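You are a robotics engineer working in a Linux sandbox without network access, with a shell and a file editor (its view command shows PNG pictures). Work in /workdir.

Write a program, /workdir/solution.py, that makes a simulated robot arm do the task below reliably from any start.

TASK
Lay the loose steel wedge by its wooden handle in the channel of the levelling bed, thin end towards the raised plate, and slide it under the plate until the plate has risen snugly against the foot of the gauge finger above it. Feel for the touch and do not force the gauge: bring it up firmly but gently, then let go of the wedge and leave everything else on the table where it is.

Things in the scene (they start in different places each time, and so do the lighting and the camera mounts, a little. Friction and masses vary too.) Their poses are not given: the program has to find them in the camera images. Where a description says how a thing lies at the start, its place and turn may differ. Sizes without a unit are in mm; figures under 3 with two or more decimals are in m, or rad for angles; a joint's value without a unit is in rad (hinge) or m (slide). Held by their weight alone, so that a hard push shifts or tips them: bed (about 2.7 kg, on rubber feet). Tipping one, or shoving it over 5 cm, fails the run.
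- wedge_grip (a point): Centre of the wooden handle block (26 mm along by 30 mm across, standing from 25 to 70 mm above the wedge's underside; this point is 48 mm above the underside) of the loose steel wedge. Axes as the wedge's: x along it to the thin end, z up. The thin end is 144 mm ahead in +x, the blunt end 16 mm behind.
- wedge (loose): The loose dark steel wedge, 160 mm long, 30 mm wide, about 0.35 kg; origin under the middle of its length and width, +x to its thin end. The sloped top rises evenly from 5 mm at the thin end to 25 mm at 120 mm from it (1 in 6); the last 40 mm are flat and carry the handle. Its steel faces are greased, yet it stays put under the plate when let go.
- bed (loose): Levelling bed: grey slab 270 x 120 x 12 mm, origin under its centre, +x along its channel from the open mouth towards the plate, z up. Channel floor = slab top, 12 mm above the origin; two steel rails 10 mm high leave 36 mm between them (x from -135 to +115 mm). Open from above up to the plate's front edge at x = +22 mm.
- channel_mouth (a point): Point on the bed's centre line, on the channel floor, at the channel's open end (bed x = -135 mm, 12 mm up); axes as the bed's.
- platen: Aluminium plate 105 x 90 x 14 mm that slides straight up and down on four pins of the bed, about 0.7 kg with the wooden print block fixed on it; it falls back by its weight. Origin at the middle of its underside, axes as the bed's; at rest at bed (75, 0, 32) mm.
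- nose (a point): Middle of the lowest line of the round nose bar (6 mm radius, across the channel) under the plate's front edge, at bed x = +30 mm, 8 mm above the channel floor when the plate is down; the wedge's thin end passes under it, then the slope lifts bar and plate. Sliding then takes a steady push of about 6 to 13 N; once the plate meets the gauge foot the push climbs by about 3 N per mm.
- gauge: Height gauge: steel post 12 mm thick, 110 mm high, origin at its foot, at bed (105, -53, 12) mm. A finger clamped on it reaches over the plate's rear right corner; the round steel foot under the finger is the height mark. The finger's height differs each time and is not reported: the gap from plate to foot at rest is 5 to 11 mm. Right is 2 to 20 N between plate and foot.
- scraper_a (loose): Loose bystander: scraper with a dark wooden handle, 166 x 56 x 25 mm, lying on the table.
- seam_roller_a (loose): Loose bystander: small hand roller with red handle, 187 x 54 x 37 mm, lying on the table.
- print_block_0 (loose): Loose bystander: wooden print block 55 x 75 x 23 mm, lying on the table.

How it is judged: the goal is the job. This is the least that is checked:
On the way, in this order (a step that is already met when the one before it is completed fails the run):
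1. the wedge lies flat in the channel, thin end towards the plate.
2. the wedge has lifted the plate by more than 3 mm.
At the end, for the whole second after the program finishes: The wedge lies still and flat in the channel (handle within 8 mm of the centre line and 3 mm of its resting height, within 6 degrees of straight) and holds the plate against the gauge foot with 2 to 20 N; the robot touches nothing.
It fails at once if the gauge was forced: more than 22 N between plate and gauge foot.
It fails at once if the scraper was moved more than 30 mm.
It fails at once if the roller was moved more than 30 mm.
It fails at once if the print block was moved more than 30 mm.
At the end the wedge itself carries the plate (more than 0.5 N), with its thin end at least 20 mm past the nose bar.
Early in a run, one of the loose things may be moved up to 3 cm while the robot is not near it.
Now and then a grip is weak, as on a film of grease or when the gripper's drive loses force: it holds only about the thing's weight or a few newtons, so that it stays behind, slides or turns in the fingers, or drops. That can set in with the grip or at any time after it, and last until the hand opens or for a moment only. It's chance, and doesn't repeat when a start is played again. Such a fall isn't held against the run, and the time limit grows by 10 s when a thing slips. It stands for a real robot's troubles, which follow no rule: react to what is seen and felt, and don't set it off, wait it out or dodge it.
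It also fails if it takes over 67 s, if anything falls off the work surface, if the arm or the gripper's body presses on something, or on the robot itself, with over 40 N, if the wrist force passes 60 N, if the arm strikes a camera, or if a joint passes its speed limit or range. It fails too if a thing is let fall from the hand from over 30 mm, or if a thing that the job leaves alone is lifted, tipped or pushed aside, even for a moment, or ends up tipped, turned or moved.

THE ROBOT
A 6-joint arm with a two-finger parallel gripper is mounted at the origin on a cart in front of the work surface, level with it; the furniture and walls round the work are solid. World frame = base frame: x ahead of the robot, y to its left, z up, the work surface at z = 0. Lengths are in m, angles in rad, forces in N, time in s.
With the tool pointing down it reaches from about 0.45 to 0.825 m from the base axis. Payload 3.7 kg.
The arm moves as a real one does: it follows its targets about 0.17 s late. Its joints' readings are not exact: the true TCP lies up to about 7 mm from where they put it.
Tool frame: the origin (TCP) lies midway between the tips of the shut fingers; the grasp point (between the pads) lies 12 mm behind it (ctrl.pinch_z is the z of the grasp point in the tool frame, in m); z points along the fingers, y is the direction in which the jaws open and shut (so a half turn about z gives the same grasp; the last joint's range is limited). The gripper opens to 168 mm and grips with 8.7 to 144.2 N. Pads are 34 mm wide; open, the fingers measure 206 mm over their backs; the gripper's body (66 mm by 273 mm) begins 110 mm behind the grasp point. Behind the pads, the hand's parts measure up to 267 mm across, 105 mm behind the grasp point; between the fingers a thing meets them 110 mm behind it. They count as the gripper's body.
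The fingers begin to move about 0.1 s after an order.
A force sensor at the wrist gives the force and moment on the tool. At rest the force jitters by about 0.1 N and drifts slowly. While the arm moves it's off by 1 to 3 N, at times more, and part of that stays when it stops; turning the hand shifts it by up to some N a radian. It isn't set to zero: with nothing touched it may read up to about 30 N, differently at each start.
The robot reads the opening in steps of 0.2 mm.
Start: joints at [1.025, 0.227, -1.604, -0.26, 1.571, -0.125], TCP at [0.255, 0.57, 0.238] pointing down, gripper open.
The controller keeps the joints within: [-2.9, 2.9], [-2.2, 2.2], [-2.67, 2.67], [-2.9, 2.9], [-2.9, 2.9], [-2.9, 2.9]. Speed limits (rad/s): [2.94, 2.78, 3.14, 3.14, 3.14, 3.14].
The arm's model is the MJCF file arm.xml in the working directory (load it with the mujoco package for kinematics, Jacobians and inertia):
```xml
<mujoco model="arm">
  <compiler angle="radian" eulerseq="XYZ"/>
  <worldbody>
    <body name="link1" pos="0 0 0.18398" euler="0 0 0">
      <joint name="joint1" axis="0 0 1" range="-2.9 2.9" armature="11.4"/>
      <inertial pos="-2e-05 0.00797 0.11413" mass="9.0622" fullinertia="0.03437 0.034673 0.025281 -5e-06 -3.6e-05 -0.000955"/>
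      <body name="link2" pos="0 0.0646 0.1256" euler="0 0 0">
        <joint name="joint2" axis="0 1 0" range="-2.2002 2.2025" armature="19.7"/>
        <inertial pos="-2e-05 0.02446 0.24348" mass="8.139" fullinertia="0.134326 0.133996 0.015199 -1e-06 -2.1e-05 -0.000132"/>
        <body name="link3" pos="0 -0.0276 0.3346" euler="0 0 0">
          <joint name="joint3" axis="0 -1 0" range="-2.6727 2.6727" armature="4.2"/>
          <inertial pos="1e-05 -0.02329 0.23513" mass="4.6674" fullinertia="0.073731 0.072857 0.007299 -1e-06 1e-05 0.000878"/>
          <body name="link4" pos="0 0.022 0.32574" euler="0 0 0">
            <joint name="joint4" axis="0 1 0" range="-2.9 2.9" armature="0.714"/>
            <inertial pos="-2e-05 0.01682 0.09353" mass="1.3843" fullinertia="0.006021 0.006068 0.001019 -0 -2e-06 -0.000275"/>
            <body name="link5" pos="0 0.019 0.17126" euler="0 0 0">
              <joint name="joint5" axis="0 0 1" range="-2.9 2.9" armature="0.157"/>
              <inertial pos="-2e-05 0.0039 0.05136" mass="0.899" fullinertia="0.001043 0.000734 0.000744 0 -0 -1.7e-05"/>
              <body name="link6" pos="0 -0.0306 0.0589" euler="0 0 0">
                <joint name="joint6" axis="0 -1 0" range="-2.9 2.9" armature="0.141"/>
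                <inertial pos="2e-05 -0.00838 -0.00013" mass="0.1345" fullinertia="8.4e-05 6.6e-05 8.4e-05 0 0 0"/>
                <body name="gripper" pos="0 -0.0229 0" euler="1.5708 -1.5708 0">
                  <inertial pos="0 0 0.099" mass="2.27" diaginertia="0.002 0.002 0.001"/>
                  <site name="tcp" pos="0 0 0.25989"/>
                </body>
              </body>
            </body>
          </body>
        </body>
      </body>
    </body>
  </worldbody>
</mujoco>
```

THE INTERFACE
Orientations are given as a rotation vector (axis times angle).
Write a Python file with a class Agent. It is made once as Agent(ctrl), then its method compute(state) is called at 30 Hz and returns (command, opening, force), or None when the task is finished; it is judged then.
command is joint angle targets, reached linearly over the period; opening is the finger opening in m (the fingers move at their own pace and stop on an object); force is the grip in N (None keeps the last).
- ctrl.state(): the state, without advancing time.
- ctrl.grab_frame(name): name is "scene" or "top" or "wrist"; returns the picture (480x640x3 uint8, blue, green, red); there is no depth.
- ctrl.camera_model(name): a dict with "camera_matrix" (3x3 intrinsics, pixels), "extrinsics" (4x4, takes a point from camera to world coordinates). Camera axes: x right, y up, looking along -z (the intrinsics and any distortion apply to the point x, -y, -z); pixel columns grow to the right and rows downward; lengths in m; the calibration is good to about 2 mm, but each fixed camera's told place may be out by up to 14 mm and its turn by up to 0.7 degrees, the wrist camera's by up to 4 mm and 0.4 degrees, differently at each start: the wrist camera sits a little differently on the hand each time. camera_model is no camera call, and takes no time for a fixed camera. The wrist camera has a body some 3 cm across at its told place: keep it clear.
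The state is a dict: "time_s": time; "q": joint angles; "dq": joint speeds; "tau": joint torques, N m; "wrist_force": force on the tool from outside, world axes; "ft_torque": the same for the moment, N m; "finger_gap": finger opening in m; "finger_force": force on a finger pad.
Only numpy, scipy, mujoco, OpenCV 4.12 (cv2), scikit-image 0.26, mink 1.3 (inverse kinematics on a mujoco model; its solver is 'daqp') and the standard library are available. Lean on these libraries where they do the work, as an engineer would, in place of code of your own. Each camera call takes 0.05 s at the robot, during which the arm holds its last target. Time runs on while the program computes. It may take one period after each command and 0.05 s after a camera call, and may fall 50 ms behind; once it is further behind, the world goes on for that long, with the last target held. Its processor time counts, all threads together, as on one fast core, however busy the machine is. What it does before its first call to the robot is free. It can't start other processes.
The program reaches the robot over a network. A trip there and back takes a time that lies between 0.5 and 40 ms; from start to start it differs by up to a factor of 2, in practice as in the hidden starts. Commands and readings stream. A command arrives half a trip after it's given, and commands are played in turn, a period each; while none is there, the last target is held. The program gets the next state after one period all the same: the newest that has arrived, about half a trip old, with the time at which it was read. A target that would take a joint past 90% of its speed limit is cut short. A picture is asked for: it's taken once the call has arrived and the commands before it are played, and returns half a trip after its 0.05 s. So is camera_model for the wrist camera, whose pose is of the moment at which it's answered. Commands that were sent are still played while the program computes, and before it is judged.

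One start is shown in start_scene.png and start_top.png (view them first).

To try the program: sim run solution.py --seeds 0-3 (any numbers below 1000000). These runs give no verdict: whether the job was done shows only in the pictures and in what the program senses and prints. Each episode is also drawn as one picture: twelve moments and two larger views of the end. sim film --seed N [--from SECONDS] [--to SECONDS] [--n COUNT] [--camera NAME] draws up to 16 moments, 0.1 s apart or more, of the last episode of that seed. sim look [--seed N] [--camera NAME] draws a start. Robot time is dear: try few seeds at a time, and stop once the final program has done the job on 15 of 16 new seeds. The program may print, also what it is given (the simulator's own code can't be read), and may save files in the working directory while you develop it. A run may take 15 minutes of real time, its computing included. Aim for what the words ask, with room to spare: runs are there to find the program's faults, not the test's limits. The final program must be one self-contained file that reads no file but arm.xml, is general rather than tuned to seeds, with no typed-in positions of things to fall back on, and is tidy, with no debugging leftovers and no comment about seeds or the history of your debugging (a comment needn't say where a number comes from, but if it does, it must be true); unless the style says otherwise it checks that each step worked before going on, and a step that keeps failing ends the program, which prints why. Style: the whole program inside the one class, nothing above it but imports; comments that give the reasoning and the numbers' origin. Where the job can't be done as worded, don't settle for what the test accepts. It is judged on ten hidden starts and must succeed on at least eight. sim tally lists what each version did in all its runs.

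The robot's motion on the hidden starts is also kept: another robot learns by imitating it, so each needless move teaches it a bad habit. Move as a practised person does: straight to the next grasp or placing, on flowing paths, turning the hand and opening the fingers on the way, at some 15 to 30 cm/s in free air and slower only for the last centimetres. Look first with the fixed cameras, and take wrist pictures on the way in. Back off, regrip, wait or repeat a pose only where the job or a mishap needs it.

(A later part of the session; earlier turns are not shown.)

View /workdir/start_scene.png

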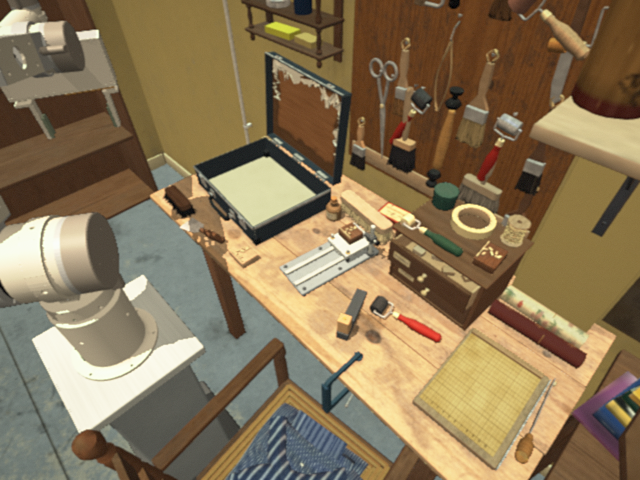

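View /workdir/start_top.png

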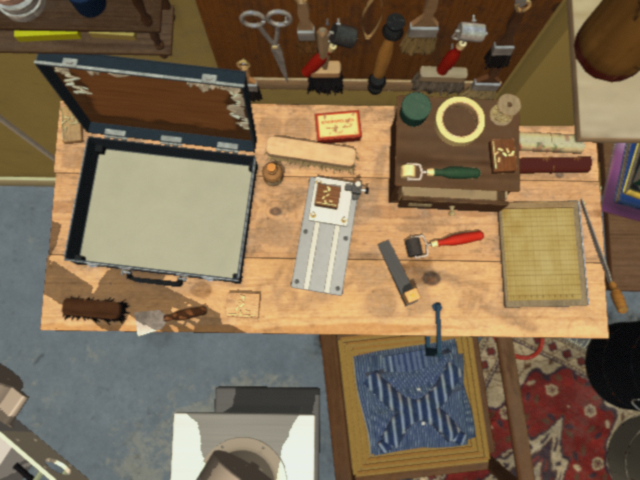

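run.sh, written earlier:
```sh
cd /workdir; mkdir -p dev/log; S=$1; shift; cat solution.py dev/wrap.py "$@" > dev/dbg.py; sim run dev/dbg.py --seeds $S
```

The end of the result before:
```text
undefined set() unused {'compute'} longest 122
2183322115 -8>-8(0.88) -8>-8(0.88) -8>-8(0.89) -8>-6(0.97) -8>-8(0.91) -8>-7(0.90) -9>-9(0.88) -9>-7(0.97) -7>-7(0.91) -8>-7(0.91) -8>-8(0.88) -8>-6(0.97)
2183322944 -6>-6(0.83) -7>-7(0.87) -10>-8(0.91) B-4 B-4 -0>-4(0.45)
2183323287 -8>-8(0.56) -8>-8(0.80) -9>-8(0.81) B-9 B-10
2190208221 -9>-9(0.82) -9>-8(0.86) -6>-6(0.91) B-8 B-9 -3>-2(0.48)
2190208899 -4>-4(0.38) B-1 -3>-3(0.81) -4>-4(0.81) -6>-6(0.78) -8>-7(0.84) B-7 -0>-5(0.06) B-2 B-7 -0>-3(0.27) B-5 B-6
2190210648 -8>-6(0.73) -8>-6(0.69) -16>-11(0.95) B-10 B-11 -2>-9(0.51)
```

```bash
cd /workdir; PYTHONPATH=dev python - <<'E'
from ed import *
rep('''one pixel's worth per 3 mm or 0.03 rad, holds whatever
        # the visible edges leave open.
        slack = np.repeat((0.003, 0.03), 3)''','''one pixel's worth per `slack` (m, rad), holds whatever
        # the visible edges leave open.
        slack = np.array([0.003, 0.003, 0.0015, 0.03, 0.03, 0.03])''')
save()
E
rm -f dev/m.png dev/m2.png; bash dev/run.sh 11,32,19,8,45 && python dev/show.py -5 -4 -3 -2 -1
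```

View /workdir/dev/m2.png

```text
undefined set() unused {'compute'} longest 122
seed 11: ran (5.53 s, 0.28 s of it while the program computed)
  peaks (forces smoothed over 0.04 s; joint_speed as a share of its limit): {'wrist_N': 2.85, 'joint_speed': 0.35}
  printed:
      grasp [ 90. -40.] 0.061 room 0.013 [ 0.555 -0.402 -0.     3.866] [0. 0.] [ 0.617 -0.328  0.   ]
    0.00 reach 
      fit wedge 0.54 [ 568.8 -428.6  -11.6] [221.6   0.    0. ]
    Giving up: no grasp of the handle is within reach and clear of the chest of drawers
    4.15  
    log 2194116439
seed 32: ran (26.79 s, 0.78 s of it while the program computed)
  peaks (forces smoothed over 0.04 s; joint_speed as a share of its limit): {'wrist_N': 24.65, 'joint_speed': 0.48}
  printed:
      grasp [ 0. 20.] 0.055 room 0.023 [ 0.558 -0.312 -0.     3.254] [0. 0.] [ 0.632 -0.303  0.   ]
    0.00 reach 
      fit wedge 0.47 [ 576.5 -346.7   -4.2] [185.6   0.    0. ]
      grasp [ 0. 20.] 0.067 room 0.015 [ 0.577 -0.347 -0.004  3.239] [0. 0.] [ 0.623 -0.328 -0.004]
      fit wedge 0.69 [ 578.2 -345.    -4.3] [186.   0.   0.]
    5.85 grasp 
      fit wedge 0.81 [ 576.9 -344.7   -1.8] [185.4   0.    0. ]
    6.28 lift [0. 0.]
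      fit wedge 0.84 [ 576.  -343.6   16.7] [-174.6   -0.2   -0.2]
    6.83 carry 
      fit bed 0.89 [ 534.7 -187.5   -5.4] [-4.9  0.   0. ]
      fit wedge 0.75 [ 402.7 -179.2   65.1] [-8.7 -0.1  0.1]
      fit bed 0.84 [ 535.1 -189.2   -6.6] [-5.5  0.   0. ]
      fit wedge 0.76 [ 400.1 -176.8   56.6] [-4.8 -0.1 -0.1]
    10.91 lay 
    Mishap: the wedge did not come to rest on the channel's floor
    11.97 put_down 
    log 2194116229
    13.51 look_again 
      grasp [0. 0.] 0.055 room 0.167 [ 0.401 -0.176  0.009 -0.093] [0. 0.] [ 0.623 -0.328 -0.004]
    14.47 reach 
      fit wedge 0.80 [ 400.2 -176.2    9. ] [-5.2  0.   0. ]
      grasp [0. 0.] 0.055 room 0.167 [ 0.4   -0.176  0.009 -0.09 ] [0. 0.] [ 0.623 -0.328 -0.004]
      fit wedge 0.80 [ 400.  -176.3    4.8] [-5.1  0.   0. ]
    16.85 grasp 
      fit wedge 0.85 [ 400.  -176.2   11.2] [-5.5  0.   0. ]
    17.78 slide 
    The plate is against the gauge: the push climbed from 5.3 to 13.3 N.
    24.50 finish 
      fit wedge 0.90 [ 491.5 -185.2   -1.8] [-4.9  0.1 -0.2]
    25.40  
    log 2194116229
seed 19: ran (19.56 s, 0.33 s of it while the program computed)
  peaks (forces smoothed over 0.04 s; joint_speed as a share of its limit): {'wrist_N': 16.75, 'joint_speed': 0.61}
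  printed:
      grasp [-90. -20.] 0.067 room 0.015 [ 0.533 -0.416 -0.     2.269] [0. 0.] [ 0.644 -0.309  0.   ]
    0.00 reach 
      fit wedge 0.08 [ 574.5 -475.8    0. ] [138.3   0.    0. ]
      fit wedge 0.79 [ 515.7 -430.4   -4.5] [129.1   0.    0. ]
      grasp [-90. -20.] 0.067 room 0.015 [ 0.516 -0.43  -0.005  2.253] [0. 0.] [ 0.627 -0.324 -0.005]
      fit wedge 0.70 [ 515.2 -430.6   -5.6] [128.9   0.    0. ]
    6.33 grasp 
      fit wedge 0.93 [ 513.5 -428.2   -6.7] [128.8   0.    0. ]
    6.76 lift [0. 0.]
      fit wedge 0.90 [ 513.1 -427.2   10.8] [128.6  -0.4  -0. ]
    7.29 carry 
      fit bed 0.69 [ 512.8 -181.9   -8. ] [-12.3   0.    0. ]
      fit wedge 0.93 [ 408.8 -157.3   63.3] [-6.8 -0.2  0.2]
      fit bed 0.87 [ 511.8 -181.5   -5.7] [-11.9   0.    0. ]
      fit wedge 0.78 [ 382.9 -153.7   56. ] [-12.4  -0.3  -0. ]
    10.95 lay 
    12.72 slide 
    The plate is against the gauge: the push climbed from 3.9 to 10.0 N.
    17.25 finish 
      fit wedge 0.72 [ 451.6 -169.2    5.7] [-14.2  -0.   -0.1]
    18.18  
    log 2194118746
seed 8: stopped at 9.96 s: the force at the wrist passed 60 N (9.96 s, 0.34 s of it while the program computed)
  peaks (forces smoothed over 0.04 s; joint_speed as a share of its limit): {'wrist_N': 63.1, 'joint_speed': 0.25}
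  printed:
      grasp [ 90. -10.] 0.055 room 0.030 [ 0.436 -0.325 -0.     5.916] [0. 0.] [ 0.633 -0.34   0.   ]
    0.00 reach 
      fit wedge 0.67 [ 447.3 -311.9   -8.5] [336.7   0.    0. ]
      grasp [ 90. -20.] 0.055 room 0.021 [ 0.447 -0.312 -0.008  5.876] [0. 0.] [ 0.627 -0.331 -0.008]
      fit wedge 0.76 [ 447.2 -309.9   -6.4] [336.5   0.    0. ]
    5.77 grasp 
      fit wedge 0.83 [ 445.7 -309.2   -8.4] [336.4   0.    0. ]
    6.20 lift [-0.00366727  0.00159722]
      fit wedge 0.81 [ 439.8 -304.8    8.8] [-23.6   0.5   0.2]
    7.07 carry 
      fit bed 0.77 [ 532.5 -118.9   -8.7] [6.5 0.  0. ]
      fit wedge 0.89 [ 400.5 -144.4   71.9] [ 4.9 -0.1 -0. ]
      fit bed 0.81 [ 532.7 -119.4   -8.8] [6.4 0.  0. ]
      fit wedge 0.78 [ 400.4 -132.7   60.8] [ 6.4  0.  -0. ]
    9.68 lay 
    Mishap: the wedge did not come to rest on the channel's floor
    9.88 put_down 
    log 2194118978
seed 45: ran (18.43 s, 0.35 s of it while the program computed)
  peaks (forces smoothed over 0.04 s; joint_speed as a share of its limit): {'wrist_N': 15.16, 'joint_speed': 0.53}
  printed:
      grasp [-90. -10.] 0.067 room 0.014 [ 0.534 -0.464 -0.     2.048] [0. 0.] [ 0.648 -0.342  0.   ]
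    0.00 reach 
      fit wedge 0.87 [ 512.9 -451.4   -8. ] [116.4   0.    0. ]
      grasp [-90.   0.] 0.067 room 0.009 [ 0.513 -0.451 -0.008  2.031] [0. 0.] [ 0.626 -0.33  -0.008]
      fit wedge 0.86 [ 512.5 -451.7   -8.9] [116.3   0.    0. ]
    6.22 grasp 
      fit wedge 0.82 [ 512.3 -452.3   -7.7] [116.2   0.    0. ]
    6.66 lift [0. 0.]
      fit wedge 0.75 [ 510.3 -450.3    8.8] [116.2  -0.4   0.1]
    7.20 carry 
      fit bed 0.63 [ 526.8 -149.4   -9.7] [7.1 0.  0. ]
      fit wedge 0.91 [ 415.7 -193.6   58.2] [26.7 -0.  -0.1]
      fit bed 0.75 [ 527.1 -149.6   -8.7] [7. 0. 0.]
      fit wedge 0.87 [ 391.8 -165.8   50. ] [ 7.1 -0.  -0.1]
    10.19 lay 
    11.62 slide 
    The plate is against the gauge: the push climbed from 3.7 to 9.4 N.
    16.12 finish 
      fit wedge 0.91 [ 466.3 -156.7    0.1] [ 6.8  0.3 -0.1]
    17.06  
    log 2194184872
seed 8 drawn, picture: /workdir/pics/film_23_8.png
seed 11 drawn, picture: /workdir/pics/film_23_11.png
seed 19 drawn, picture: /workdir/pics/film_23_19.png
seed 32 drawn, picture: /workdir/pics/film_23_32.png
seed 45 drawn, picture: /workdir/pics/film_23_45.png
5 run
```

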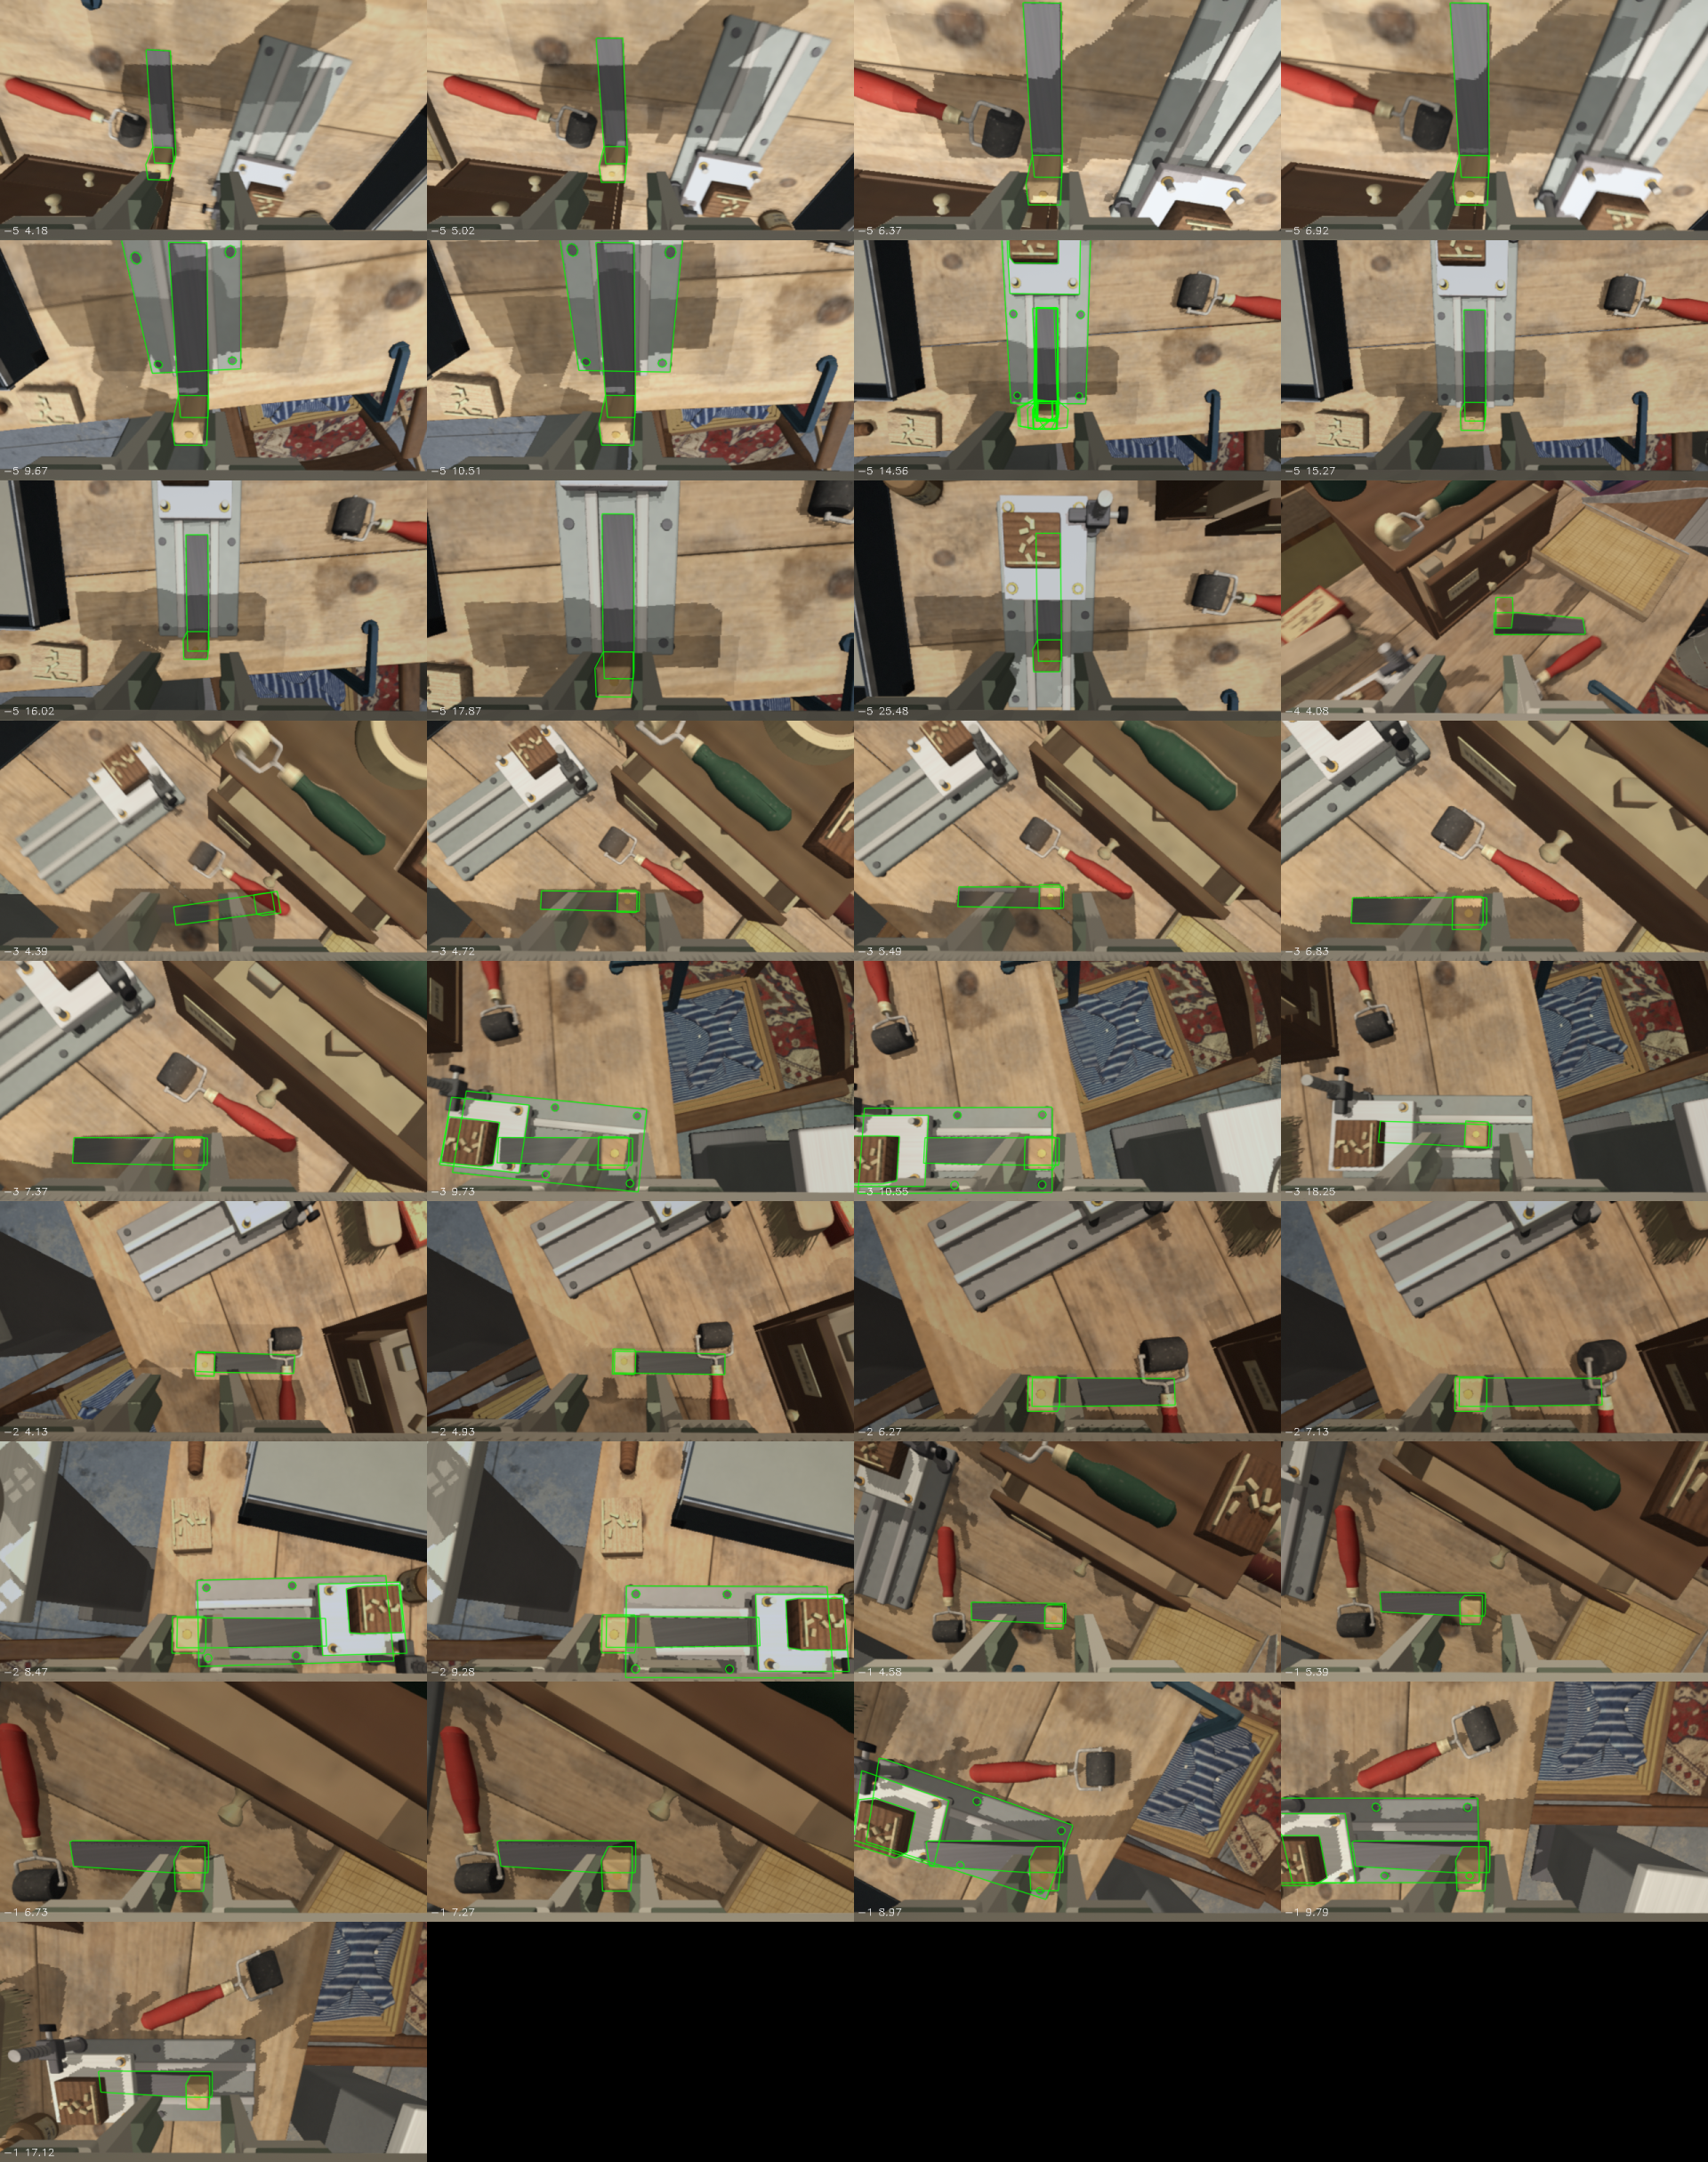

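```bash
cd /workdir; python dev/raw.py 2194118978 5.5 10; python - <<'E'
import sys;sys.path.insert(0,'dev')
from t4 import *
A=Agent(C(0))
for tag in ('2194118978','2194116229'):
  L,V,F=pickle.load(open(f'dev/log/{tag}.pkl','rb'));h=None
  for l in L:
    if l['held'] is not None and (h is None or not np.allclose(h,l['held'])): h=l['held'];print(l['time_s'],A.pose_of(np.linalg.inv(h)))
  for l in [l for l in L if l['ph']=='lay'][-4:]: print(l['time_s'],A.pose_of(np.linalg.inv(A.frame(l['bed']))@A.hand(l['q'])@l['held']),l['wrist_force'])
L,V,F=pickle.load(open(f'dev/log/2194118978.pkl','rb'));T=[]
for f in [f for f in F if f[1]==2]:
    I,K,E,st=V[f[0]];v=A.view(I,K,E);c=A.project(v,A.apply(A.frame(f[2][1]),(.07,0.01,0)))*3
    Z=cv2.resize(I,None,fx=3,fy=3,interpolation=2);draw(A,v,A.wedge_shape,f[2][1],Z,3);T.append(cv2.getRectSubPix(Z,(850,420),tuple(c)))
cv2.imwrite('dev/m2.png',np.vstack([np.hstack(T[i:i+2]) for i in(0,2,4)]))
E
```

View /workdir/dev/m.png

View /workdir/dev/m2.png

```text
6.2 [-0.0008 -0.0003  0.0577  1.5728 -0.3486 -0.0017]
8.4 [-0.0015 -0.0003  0.0459  1.5722 -0.3486 -0.0017]
9.2167 [-0.0048 -0.0015  0.0383  1.5738 -0.3486 -0.0017]
9.75 [-0.1342  0.0011  0.0399 -0.0013 -0.0003  0.0008] [ 0.6772  0.9677 10.7998]
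9.7833 [-0.1346  0.001   0.0376 -0.0013 -0.0002  0.0012] [ 0.3261  0.9686 11.1175]
9.8167 [-0.1349  0.0009  0.0354 -0.0012  0.0001  0.0015] [ 0.1596  0.8545 10.3727]
9.85 [-0.1353  0.0008  0.0334 -0.0011  0.0004  0.0016] [0.133  0.9759 9.857 ]
6.2833 [-0.0014  0.0009  0.0656  0.0102  0.35    0.0017]
17.7833 [ 0.     -0.0001  0.0487  0.0065 -0.0002 -0.0001]
11.8417 [-0.136  -0.      0.02    0.     -0.0001 -0.    ] [ 6.7013 -5.3211  9.2148]
11.875 [-0.136  -0.      0.0196  0.     -0.0001 -0.    ] [ 6.9274 -5.4295  9.212 ]
11.9083 [-0.136  -0.      0.0192  0.     -0.0001 -0.    ] [ 6.2941 -5.4276  8.9942]
11.9417 [-0.136  -0.      0.0188  0.     -0.0001 -0.    ] [ 6.5116 -5.4873  9.15  ]
```

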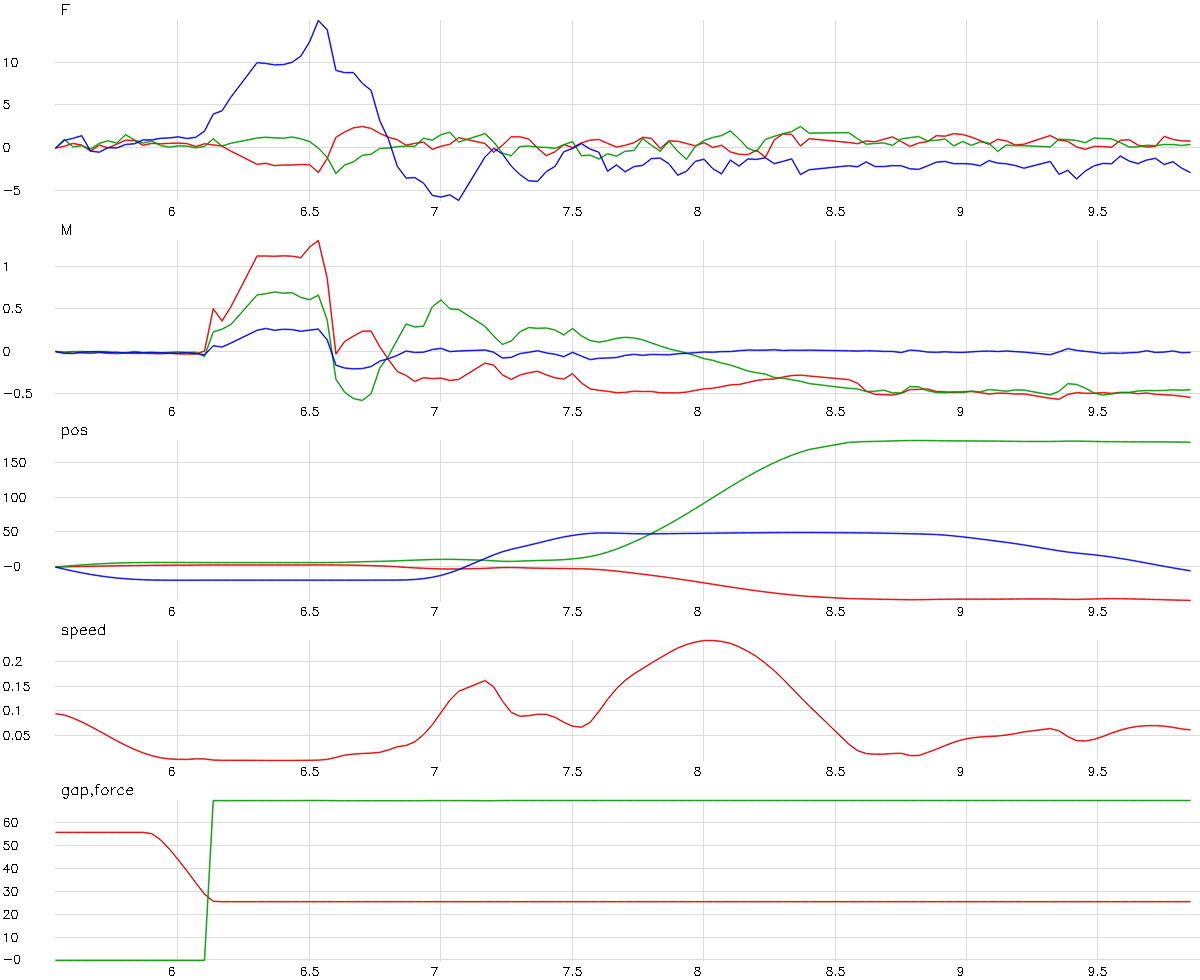

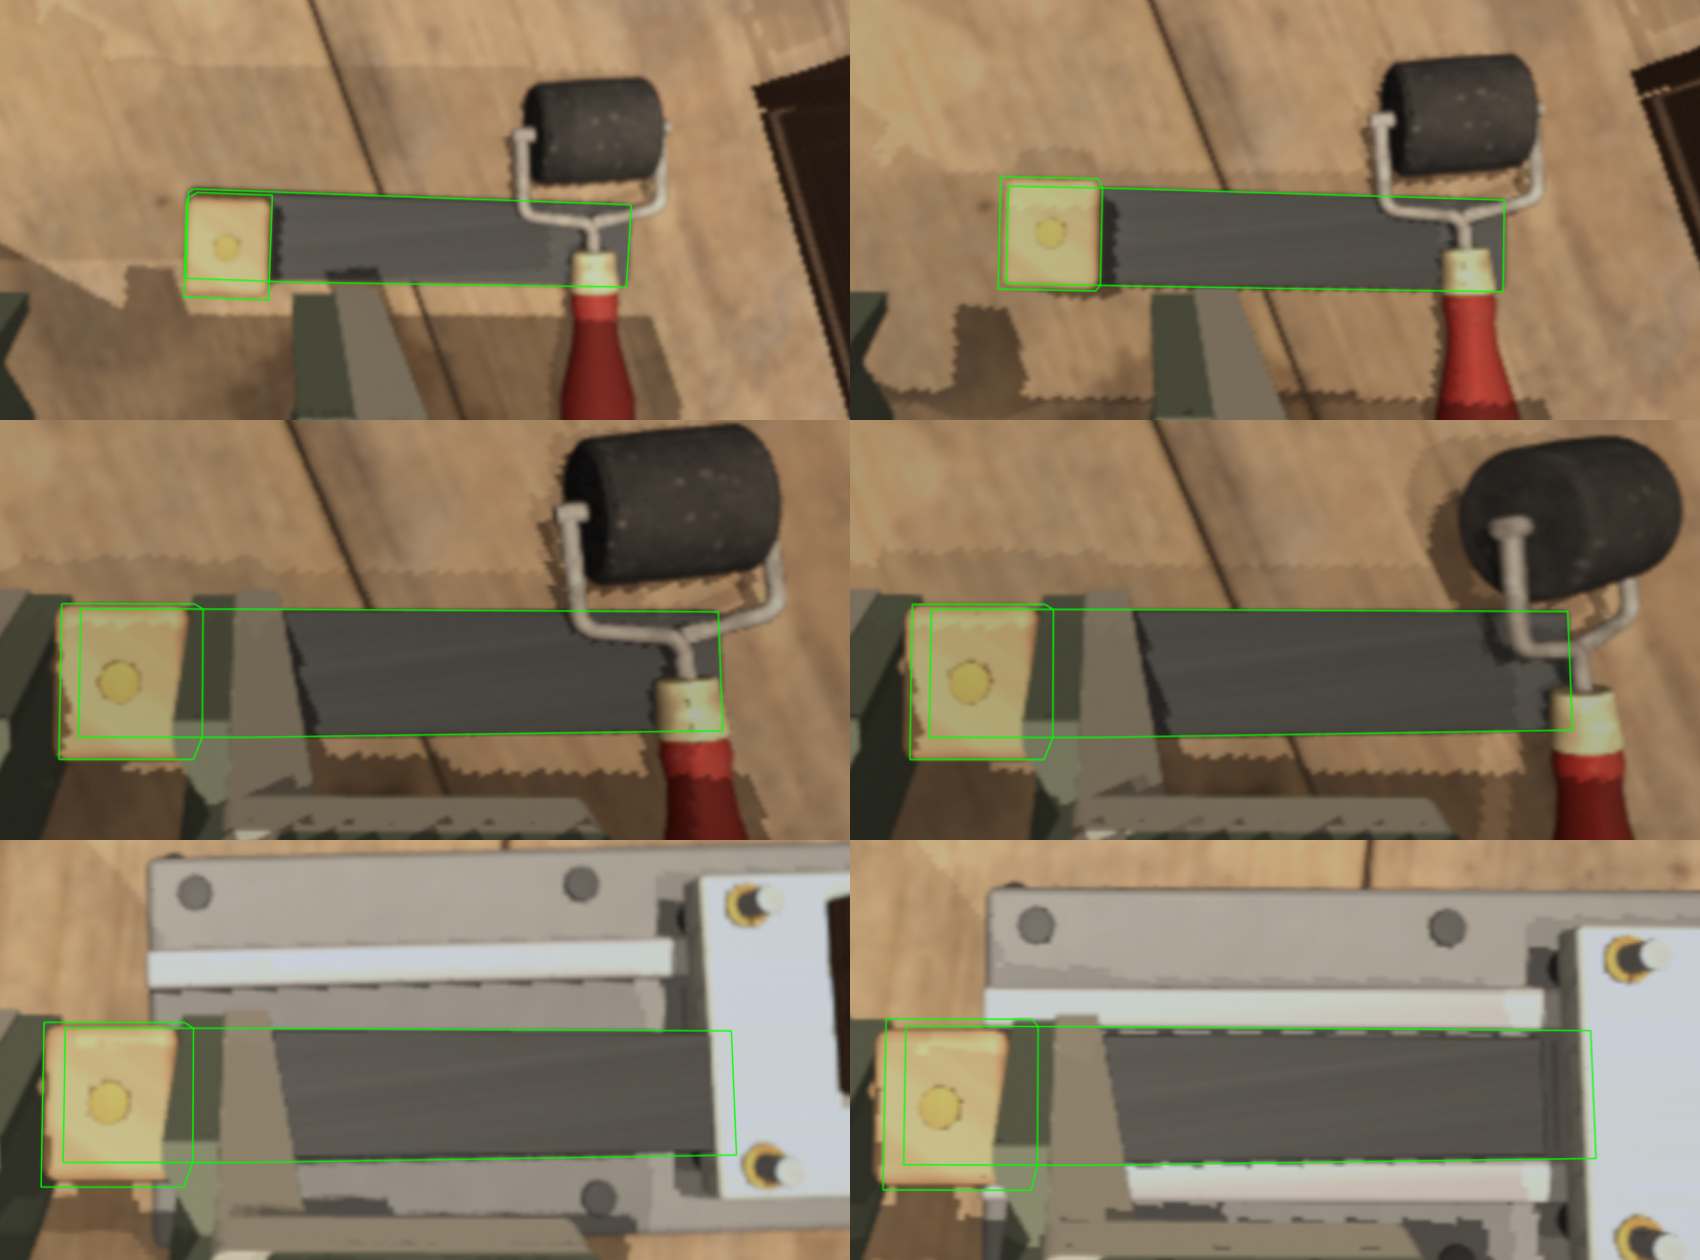

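```bash
cd /workdir; PYTHONPATH=dev python - <<'E'
from ed import *
between("    def check_hold(","    def spot_wedge(",'''    def check_hold(self, view):
        """See whether the wedge still sits in the hand as it did, or has at most sunk a little."""
        self.mark_bed(view, plate_hides=False)
        expected = self.pose_of(view.hand @ self.held)
        sinks = np.arange(0, 0.025, 0.004)
        fits = [self.agreement(view, self.wedge_shape, expected - (0, 0, sink, 0, 0, 0)) for sink in sinks]
        sink = sinks[np.argmax(fits)] if max(fits) > fits[0] + 0.2 else 0.0
        if max(fits) < 0.35 or sink > 0.013:
            raise self.Mishap("the wedge has shifted in the fingers")
        self.held = self.held @ self.frame([0, 0, -sink, 0, 0, 0])

    def mark_bed(self, view, plate_hides=True):
        """Note where the slab is the background, and where the plate hides what is under it."""
        bed = self.frame(self.bed)
        self.paint(view.on_bed, self.project(view, self.apply(bed, self.bed_shape[0][0])), 1)
        if plate_hides:
            self.hide(view, [self.box((22, 128), (-45, 45), (32, 57))], bed)

''')
rep('''    def fit(self''','''    def agreement(self, view, shape, pose):
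        """The share of the shape's outline that the picture confirms at the pose."""
        points, normals, step = self.outline(view, shape, pose)
        if len(points) < 15:
            return 0.0
        pixels = self.project(view, self.apply(self.frame(pose), points))
        offsets, clear = self.edges(view, pixels, normals, step, 2, self.table_level(view, pose))
        return np.mean(clear * (abs(offsets) < 1.2))

    def fit(self''')
between("            miss = misses(best.x)",None,'''            pose[free] = best.x
        return self.agreement(view, shape, pose), pose
''')
rep('''    def hide(self, view, shape, frame):
        cover = np.zeros_like(view.hidden)
        for corners, _ in shape:
            self.paint(cover, self.project(view, self.apply(frame, corners)), 1)
        view.hidden |= cv2.dilate(cover, np.ones((7, 7)))
''','''    def cover(self, view, parts, frame):
        """A mask of the pixels that the convex parts cover, and three more all round."""
        mask = np.zeros_like(view.hidden)
        for corners in parts:
            self.paint(mask, self.project(view, self.apply(frame, corners)), 1)
        return cv2.dilate(mask, np.ones((7, 7)))

    def hide(self, view, parts, frame):
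        view.hidden = view.hidden | self.cover(view, parts, frame)
''')
rep("[(part, None) for part in gripper]","gripper")
rep("        gripper = view.hidden.copy()\n        self.hide(view, self.wedge_shape,","        gripper = view.hidden\n        self.hide(view, (self.blade, self.handle),")
rep('''        blade = np.array([(x, y, z) for y in (-15, 15) for x, z in side]) / 1000
        self.wedge_shape = [(blade, self.DARK_STEEL),
                            (self.box((-13, 13), (-15, 15), (25, 70)), self.WOOD)]''','''        self.blade = np.array([(x, y, z) for y in (-15, 15) for x, z in side]) / 1000
        self.handle = self.box((-13, 13), (-15, 15), (25, 70))
        self.wedge_shape = [(self.blade, self.DARK_STEEL), (self.handle, self.WOOD)]''')
import ed; ed.s=ed.s.replace("self.wedge_shape[0][0]","self.blade")
between("    def find_way_out(","    def hand_on_wedge(",'''    def find_way_out(self, view, hold):
        """The shortest slide that frees the thin end, if it lies under the roller's handle or fork."""
        wedge = self.frame(self.wedge)
        # A thing is what differs from the table beside the wedge, or is thin and bright over it.
        own = self.cover(view, (self.blade, self.handle), wedge) > 0
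        wire = view.light > 1.5 * cv2.morphologyEx(view.light, cv2.MORPH_OPEN, np.ones((9, 9)))
        things = np.where(own, wire, abs(view.grey / self.table_level(view, self.wedge) - 1) > 0.3)
        _, labels, sizes, _ = cv2.connectedComponentsWithStats((things & (view.hidden == 0)).astype(np.uint8))
        rows, columns = np.nonzero((labels > 0) & (sizes[labels, cv2.CC_STAT_AREA] > 100))
        # The roller's axis is about 16 mm above the table.
        points = self.unproject(view, np.c_[columns, rows], self.wedge[2] + 0.016)
        points = self.apply(np.linalg.inv(wedge), points)[:, :2]

        def count(points, rear, margin):
            """How many points are within the margin of the wedge's part from x = rear to the thin end."""
            return ((points > (rear - margin, -0.015 - margin)) & (points < (self.TIP + margin, 0.015 + margin))).all(1).sum()

        # Only the last 60 mm are thin enough to get under anything.
        if view.on_bed[own].mean() > 0.3 or count(points, 0.085, 0.005) < 6:
            return np.zeros(2)
        points = points[(abs(points - (0.04, 0)) < (0.125, 0.045)).all(1)][::3]
        body = self.body_points(self.hand_on_wedge(hold))

        def cost(shift):
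            if self.room(body + wedge[:3, :2] @ shift) < self.LEAST_ROOM:
                return np.inf
            return count(points - shift, 0.085, 0.008) + count(points - shift, -0.016, 0.003) + 300 * np.hypot(*shift)

        shifts = [(-back, side) for back in np.arange(0, 0.061, 0.005) for side in np.linspace(-0.02, 0.02, 9)
                  if abs(side) < back + 0.011]
        return wedge[:2, :2] @ min(shifts, key=cost)

''')
rep("self.find_way_out(view)","self.find_way_out(view, hold)")
rep("    CARRY_Z =","    LEAST_ROOM = 0.005    # between gripper and chest of drawers; 30 mm is sought\n    CARRY_Z =")
between("        options = []\n","        if best is None:",'''        # Costs are weighed against a radian of lean. The handle's ends are preferred to its sides:
        # there the pads bear the blade's weight and the push squarely, not by friction.
        options = sorted((abs(lean) + lean ** 2 + 40 * higher + 0.6 * (turn == 0), turn, lean, higher)
                         for turn in np.radians((0, 90, -90)) for lean in np.radians(range(-48, 49, 8))
                         for higher in (0.0, 0.006, 0.012, 0.016))
        best_cost, best = np.inf, None
        for cost, turn, lean, higher in options:
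            if cost > best_cost:
                break
            hold = self.frame([0, 0, self.GRIP_Z + higher, turn, lean, 0])
            pick = self.hand_on_wedge(hold)
            laid, driven = (self.hand_over_bed(np.linalg.inv(hold), x, self.FLOOR)
                            for x in (self.LAY_X, self.LAST_TOUCH_X))
            room = min(self.room(self.body_points(pose)) for pose in (pick, driven))
            cost += (max(0.0, 0.03 - room) / 0.015) ** 2 if room > self.LEAST_ROOM else np.inf
            # A turn costs little during a long reach, and much on the spot.
            way = pick - self.goal()
            cost += np.linalg.norm(way[3:]) / (1 + 10 * np.hypot(*way[:2]))
            if cost < best_cost:
                cost += self.strain(pick) + self.strain(laid)
            if cost < best_cost:
                best_cost, best = cost, hold
''')
rep('''        sides = itertools.product((-0.033, 0.033), np.linspace(-0.137, 0.137, 19), (0.11, 0.14, 0.17, 0.2, 0.24))
        return self.apply(self.frame(pose), [*sides, self.mount[:3, 3] + (0.02, 0, -0.02)])''','''        sides = np.mgrid[-0.033:0.033:2j, -0.137:0.137:28j, 0.11:0.24:6j].reshape(3, -1).T
        return self.apply(self.frame(pose), np.vstack([sides, self.mount[:3, 3] + (0.02, 0, -0.02)]))''')
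rep("z < self.FLOOR + 0.006 and","z < self.FLOOR + 0.0075 and")
rep("            if self.push() > 17:","            if self.push() > (17 if self.tip_x() > 0.032 else 5):    # the task's 13 N at most; none before the nose")
save()
E
python dev/lint.py; sed -i 's/\[(p,None) for p in(f,f\*(1,-1,1),A.box((-33,33),(-137,137),(108,160)))\]/(f,f*(1,-1,1),A.box((-33,33),(-137,137),(108,160)))/' dev/refit.py
cat > dev/t9.py <<'E'
from refit import *
np.set_printoptions(precision=2,linewidth=200)
A.chest=np.array([.626,-.328,-.008,-.06,0,0]);T=[]
for f in sorted(glob.glob('dev/log/2*.pkl')):
    L,V,F=pickle.load(open(f,'rb'));W=[i for i in range(len(V)) if V[i][1][0,0]<380];j=min(W,key=lambda i:abs(V[i][3]['dq']).sum());mt=A.mount=np.linalg.inv(A.hand(V[j][3]['q']))@V[j][2]
    print(f);prev=None
    for vid,n,(q,p),p0 in F:
        if n>2: continue
        t=V[vid][3]['time_s'];i=max(i for i,l in enumerate(L) if l['time_s']<t);l=L[i-1];v=wv(A,V,vid,mt);A.bed=L[i]['bed']
        if l['ph'] in('lift','carry'):
            held=[x['held'] for x in L[:i] if x['ph']=='lift'][-1]
            A.mark_bed(v,False);e=A.pose_of(v.hand@held);print('  hold',np.array([A.agreement(v,A.wedge_shape,e-[0,0,k,0,0,0]) for k in np.arange(-.016,.025,.004)]),'pivot',np.array([A.agreement(v,A.wedge_shape,A.pose_of(v.hand@held@A.frame([0,0,.055,0,a,0])@A.frame([0,0,-.055,0,0,0]))) for a in(-.1,-.4)]))
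        if l['ph']=='grasp' and prev:
            v,A.wedge,I=prev;A.mark_bed(v);t0=time.time();w=A.find_way_out(v,np.linalg.inv(L[i]['held']));print('  out',A.frame(A.wedge)[:2,:2].T@w*1000,'%.3f'%(time.time()-t0))
        prev=(v,p,V[vid][0])
        if f[8:18] in('2194116439','2194118746','2194184872') and q>.5 and t<7 and len(T)<6:
            I=V[vid][0].copy();B=A.frame(A.chest)
            for b in(A.box((0,60),(-280,5),(0,200)),A.box((-33,0),(-255,-5),(95,167))):
                u=A.project(v,A.apply(B,b)).astype(int)
                for a in range(8):
                    for k in(1,2,4): cv2.line(I,u[a],u[a^k],(0,255,255))
            T.append(I[:380])
cv2.imwrite('dev/m.png',np.vstack([np.hstack(T[:3]),np.hstack(T[3:6])]))
E
OMP_NUM_THREADS=1 python dev/t9.py
```

View /workdir/dev/m.png

```text
undefined set() unused {'compute'} longest 126
dev/log/2183322115.pkl
  out [0. 0.] 0.006
  out [0. 0.] 0.006
  out [0. 0.] 0.005
dev/log/2183322944.pkl
  out [-10.   5.] 0.019
  hold [0.   0.01 0.1  0.54 0.95 0.69 0.23 0.01 0.   0.   0.01] pivot [0.29 0.15]
  hold [0.05 0.03 0.15 0.5  0.88 0.68 0.31 0.08 0.07 0.07 0.05] pivot [0.3  0.15]
  hold [0.   0.03 0.07 0.51 1.   0.69 0.34 0.04 0.01 0.01 0.01] pivot [0.31 0.17]
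  out [0. 0.] 0.004
dev/log/2183323287.pkl
  out [0. 0.] 0.004
  hold [0.36 0.35 0.57 0.69 0.84 0.66 0.48 0.38 0.33 0.29 0.28] pivot [0.54 0.25]
  hold [0.41 0.49 0.47 0.64 0.83 0.64 0.46 0.35 0.21 0.17 0.08] pivot [0.54 0.38]
  hold [0.88 0.63 0.55 0.57 0.52 0.51 0.43 0.39 0.3  0.19 0.12] pivot [0.63 0.39]
dev/log/2190208221.pkl
  out [0. 0.] 0.006
  hold [0.05 0.05 0.06 0.08 0.88 0.1  0.09 0.09 0.09 0.08 0.08] pivot [0.2  0.12]
  hold [0.08 0.13 0.1  0.11 0.87 0.13 0.11 0.16 0.11 0.11 0.13] pivot [0.24 0.1 ]
  hold [0.08 0.14 0.11 0.1  0.89 0.12 0.1  0.11 0.1  0.1  0.1 ] pivot [0.28 0.11]
dev/log/2190208899.pkl
  out [0. 0.] 0.005
  hold [0.19 0.31 0.37 0.49 0.82 0.49 0.39 0.36 0.36 0.31 0.11] pivot [0.38 0.21]
  out [0. 0.] 0.004
  hold [0.04 0.04 0.07 0.11 0.76 0.15 0.04 0.05 0.04 0.04 0.01] pivot [0.24 0.11]
  hold [0.   0.01 0.02 0.04 0.77 0.54 0.2  0.16 0.08 0.05 0.06] pivot [0.19 0.07]
  out [0. 0.] 0.004
  hold [0.23 0.45 0.41 0.48 0.9  0.61 0.3  0.34 0.25 0.17 0.1 ] pivot [0.39 0.18]
  hold [0.08 0.33 0.39 0.38 0.79 0.61 0.32 0.28 0.11 0.03 0.02] pivot [0.29 0.14]
  hold [0.13 0.34 0.36 0.31 0.8  0.61 0.33 0.27 0.07 0.02 0.04] pivot [0.25 0.1 ]
dev/log/2190210648.pkl
  out [0. 0.] 0.006
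  hold [0.02 0.03 0.28 0.44 0.86 0.62 0.14 0.06 0.04 0.03 0.03] pivot [0.26 0.06]
  hold [0.01 0.02 0.04 0.26 0.82 0.69 0.32 0.18 0.04 0.03 0.02] pivot [0.21 0.06]
  hold [0.03 0.02 0.2  0.49 0.7  0.43 0.33 0.18 0.05 0.04 0.03] pivot [0.19 0.05]
dev/log/2194116229.pkl
  out [0. 0.] 0.006
  hold [0.47 0.49 0.49 0.48 0.84 0.66 0.35 0.32 0.21 0.13 0.06] pivot [0.37 0.27]
  hold [0.32 0.34 0.33 0.61 0.75 0.52 0.4  0.35 0.33 0.31 0.28] pivot [0.27 0.17]
  hold [0.3  0.31 0.33 0.61 0.76 0.56 0.41 0.36 0.33 0.33 0.32] pivot [0.27 0.24]
  out [0. 0.] 0.004
dev/log/2194116439.pkl
dev/log/2194118746.pkl
  out [0. 0.] 0.005
  hold [0.41 0.41 0.37 0.46 0.7  0.91 0.63 0.62 0.53 0.37 0.37] pivot [0.46 0.34]
  hold [0.4  0.44 0.53 0.6  0.69 0.89 0.59 0.47 0.4  0.4  0.41] pivot [0.59 0.42]
  hold [0.31 0.41 0.42 0.56 0.63 0.83 0.49 0.43 0.33 0.35 0.37] pivot [0.56 0.37]
dev/log/2194118978.pkl
  out [-30. -15.] 0.023
  hold [0.44 0.48 0.55 0.74 0.75 0.71 0.71 0.63 0.46 0.36 0.32] pivot [0.52 0.24]
  hold [0.67 0.68 0.69 0.62 0.57 0.43 0.43 0.4  0.34 0.33 0.25] pivot [0.59 0.4 ]
  hold [0.48 0.59 0.55 0.53 0.33 0.29 0.26 0.25 0.18 0.2  0.17] pivot [0.66 0.19]
dev/log/2194184872.pkl
  out [0. 0.] 0.004
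  hold [0.03 0.04 0.09 0.16 0.75 0.2  0.06 0.06 0.05 0.06 0.08] pivot [0.23 0.17]
  hold [0.02 0.05 0.07 0.17 0.82 0.26 0.07 0.08 0.09 0.09 0.09] pivot [0.25 0.13]
  hold [0.06 0.06 0.06 0.5  0.67 0.17 0.08 0.07 0.05 0.07 0.07] pivot [0.27 0.3 ]
```

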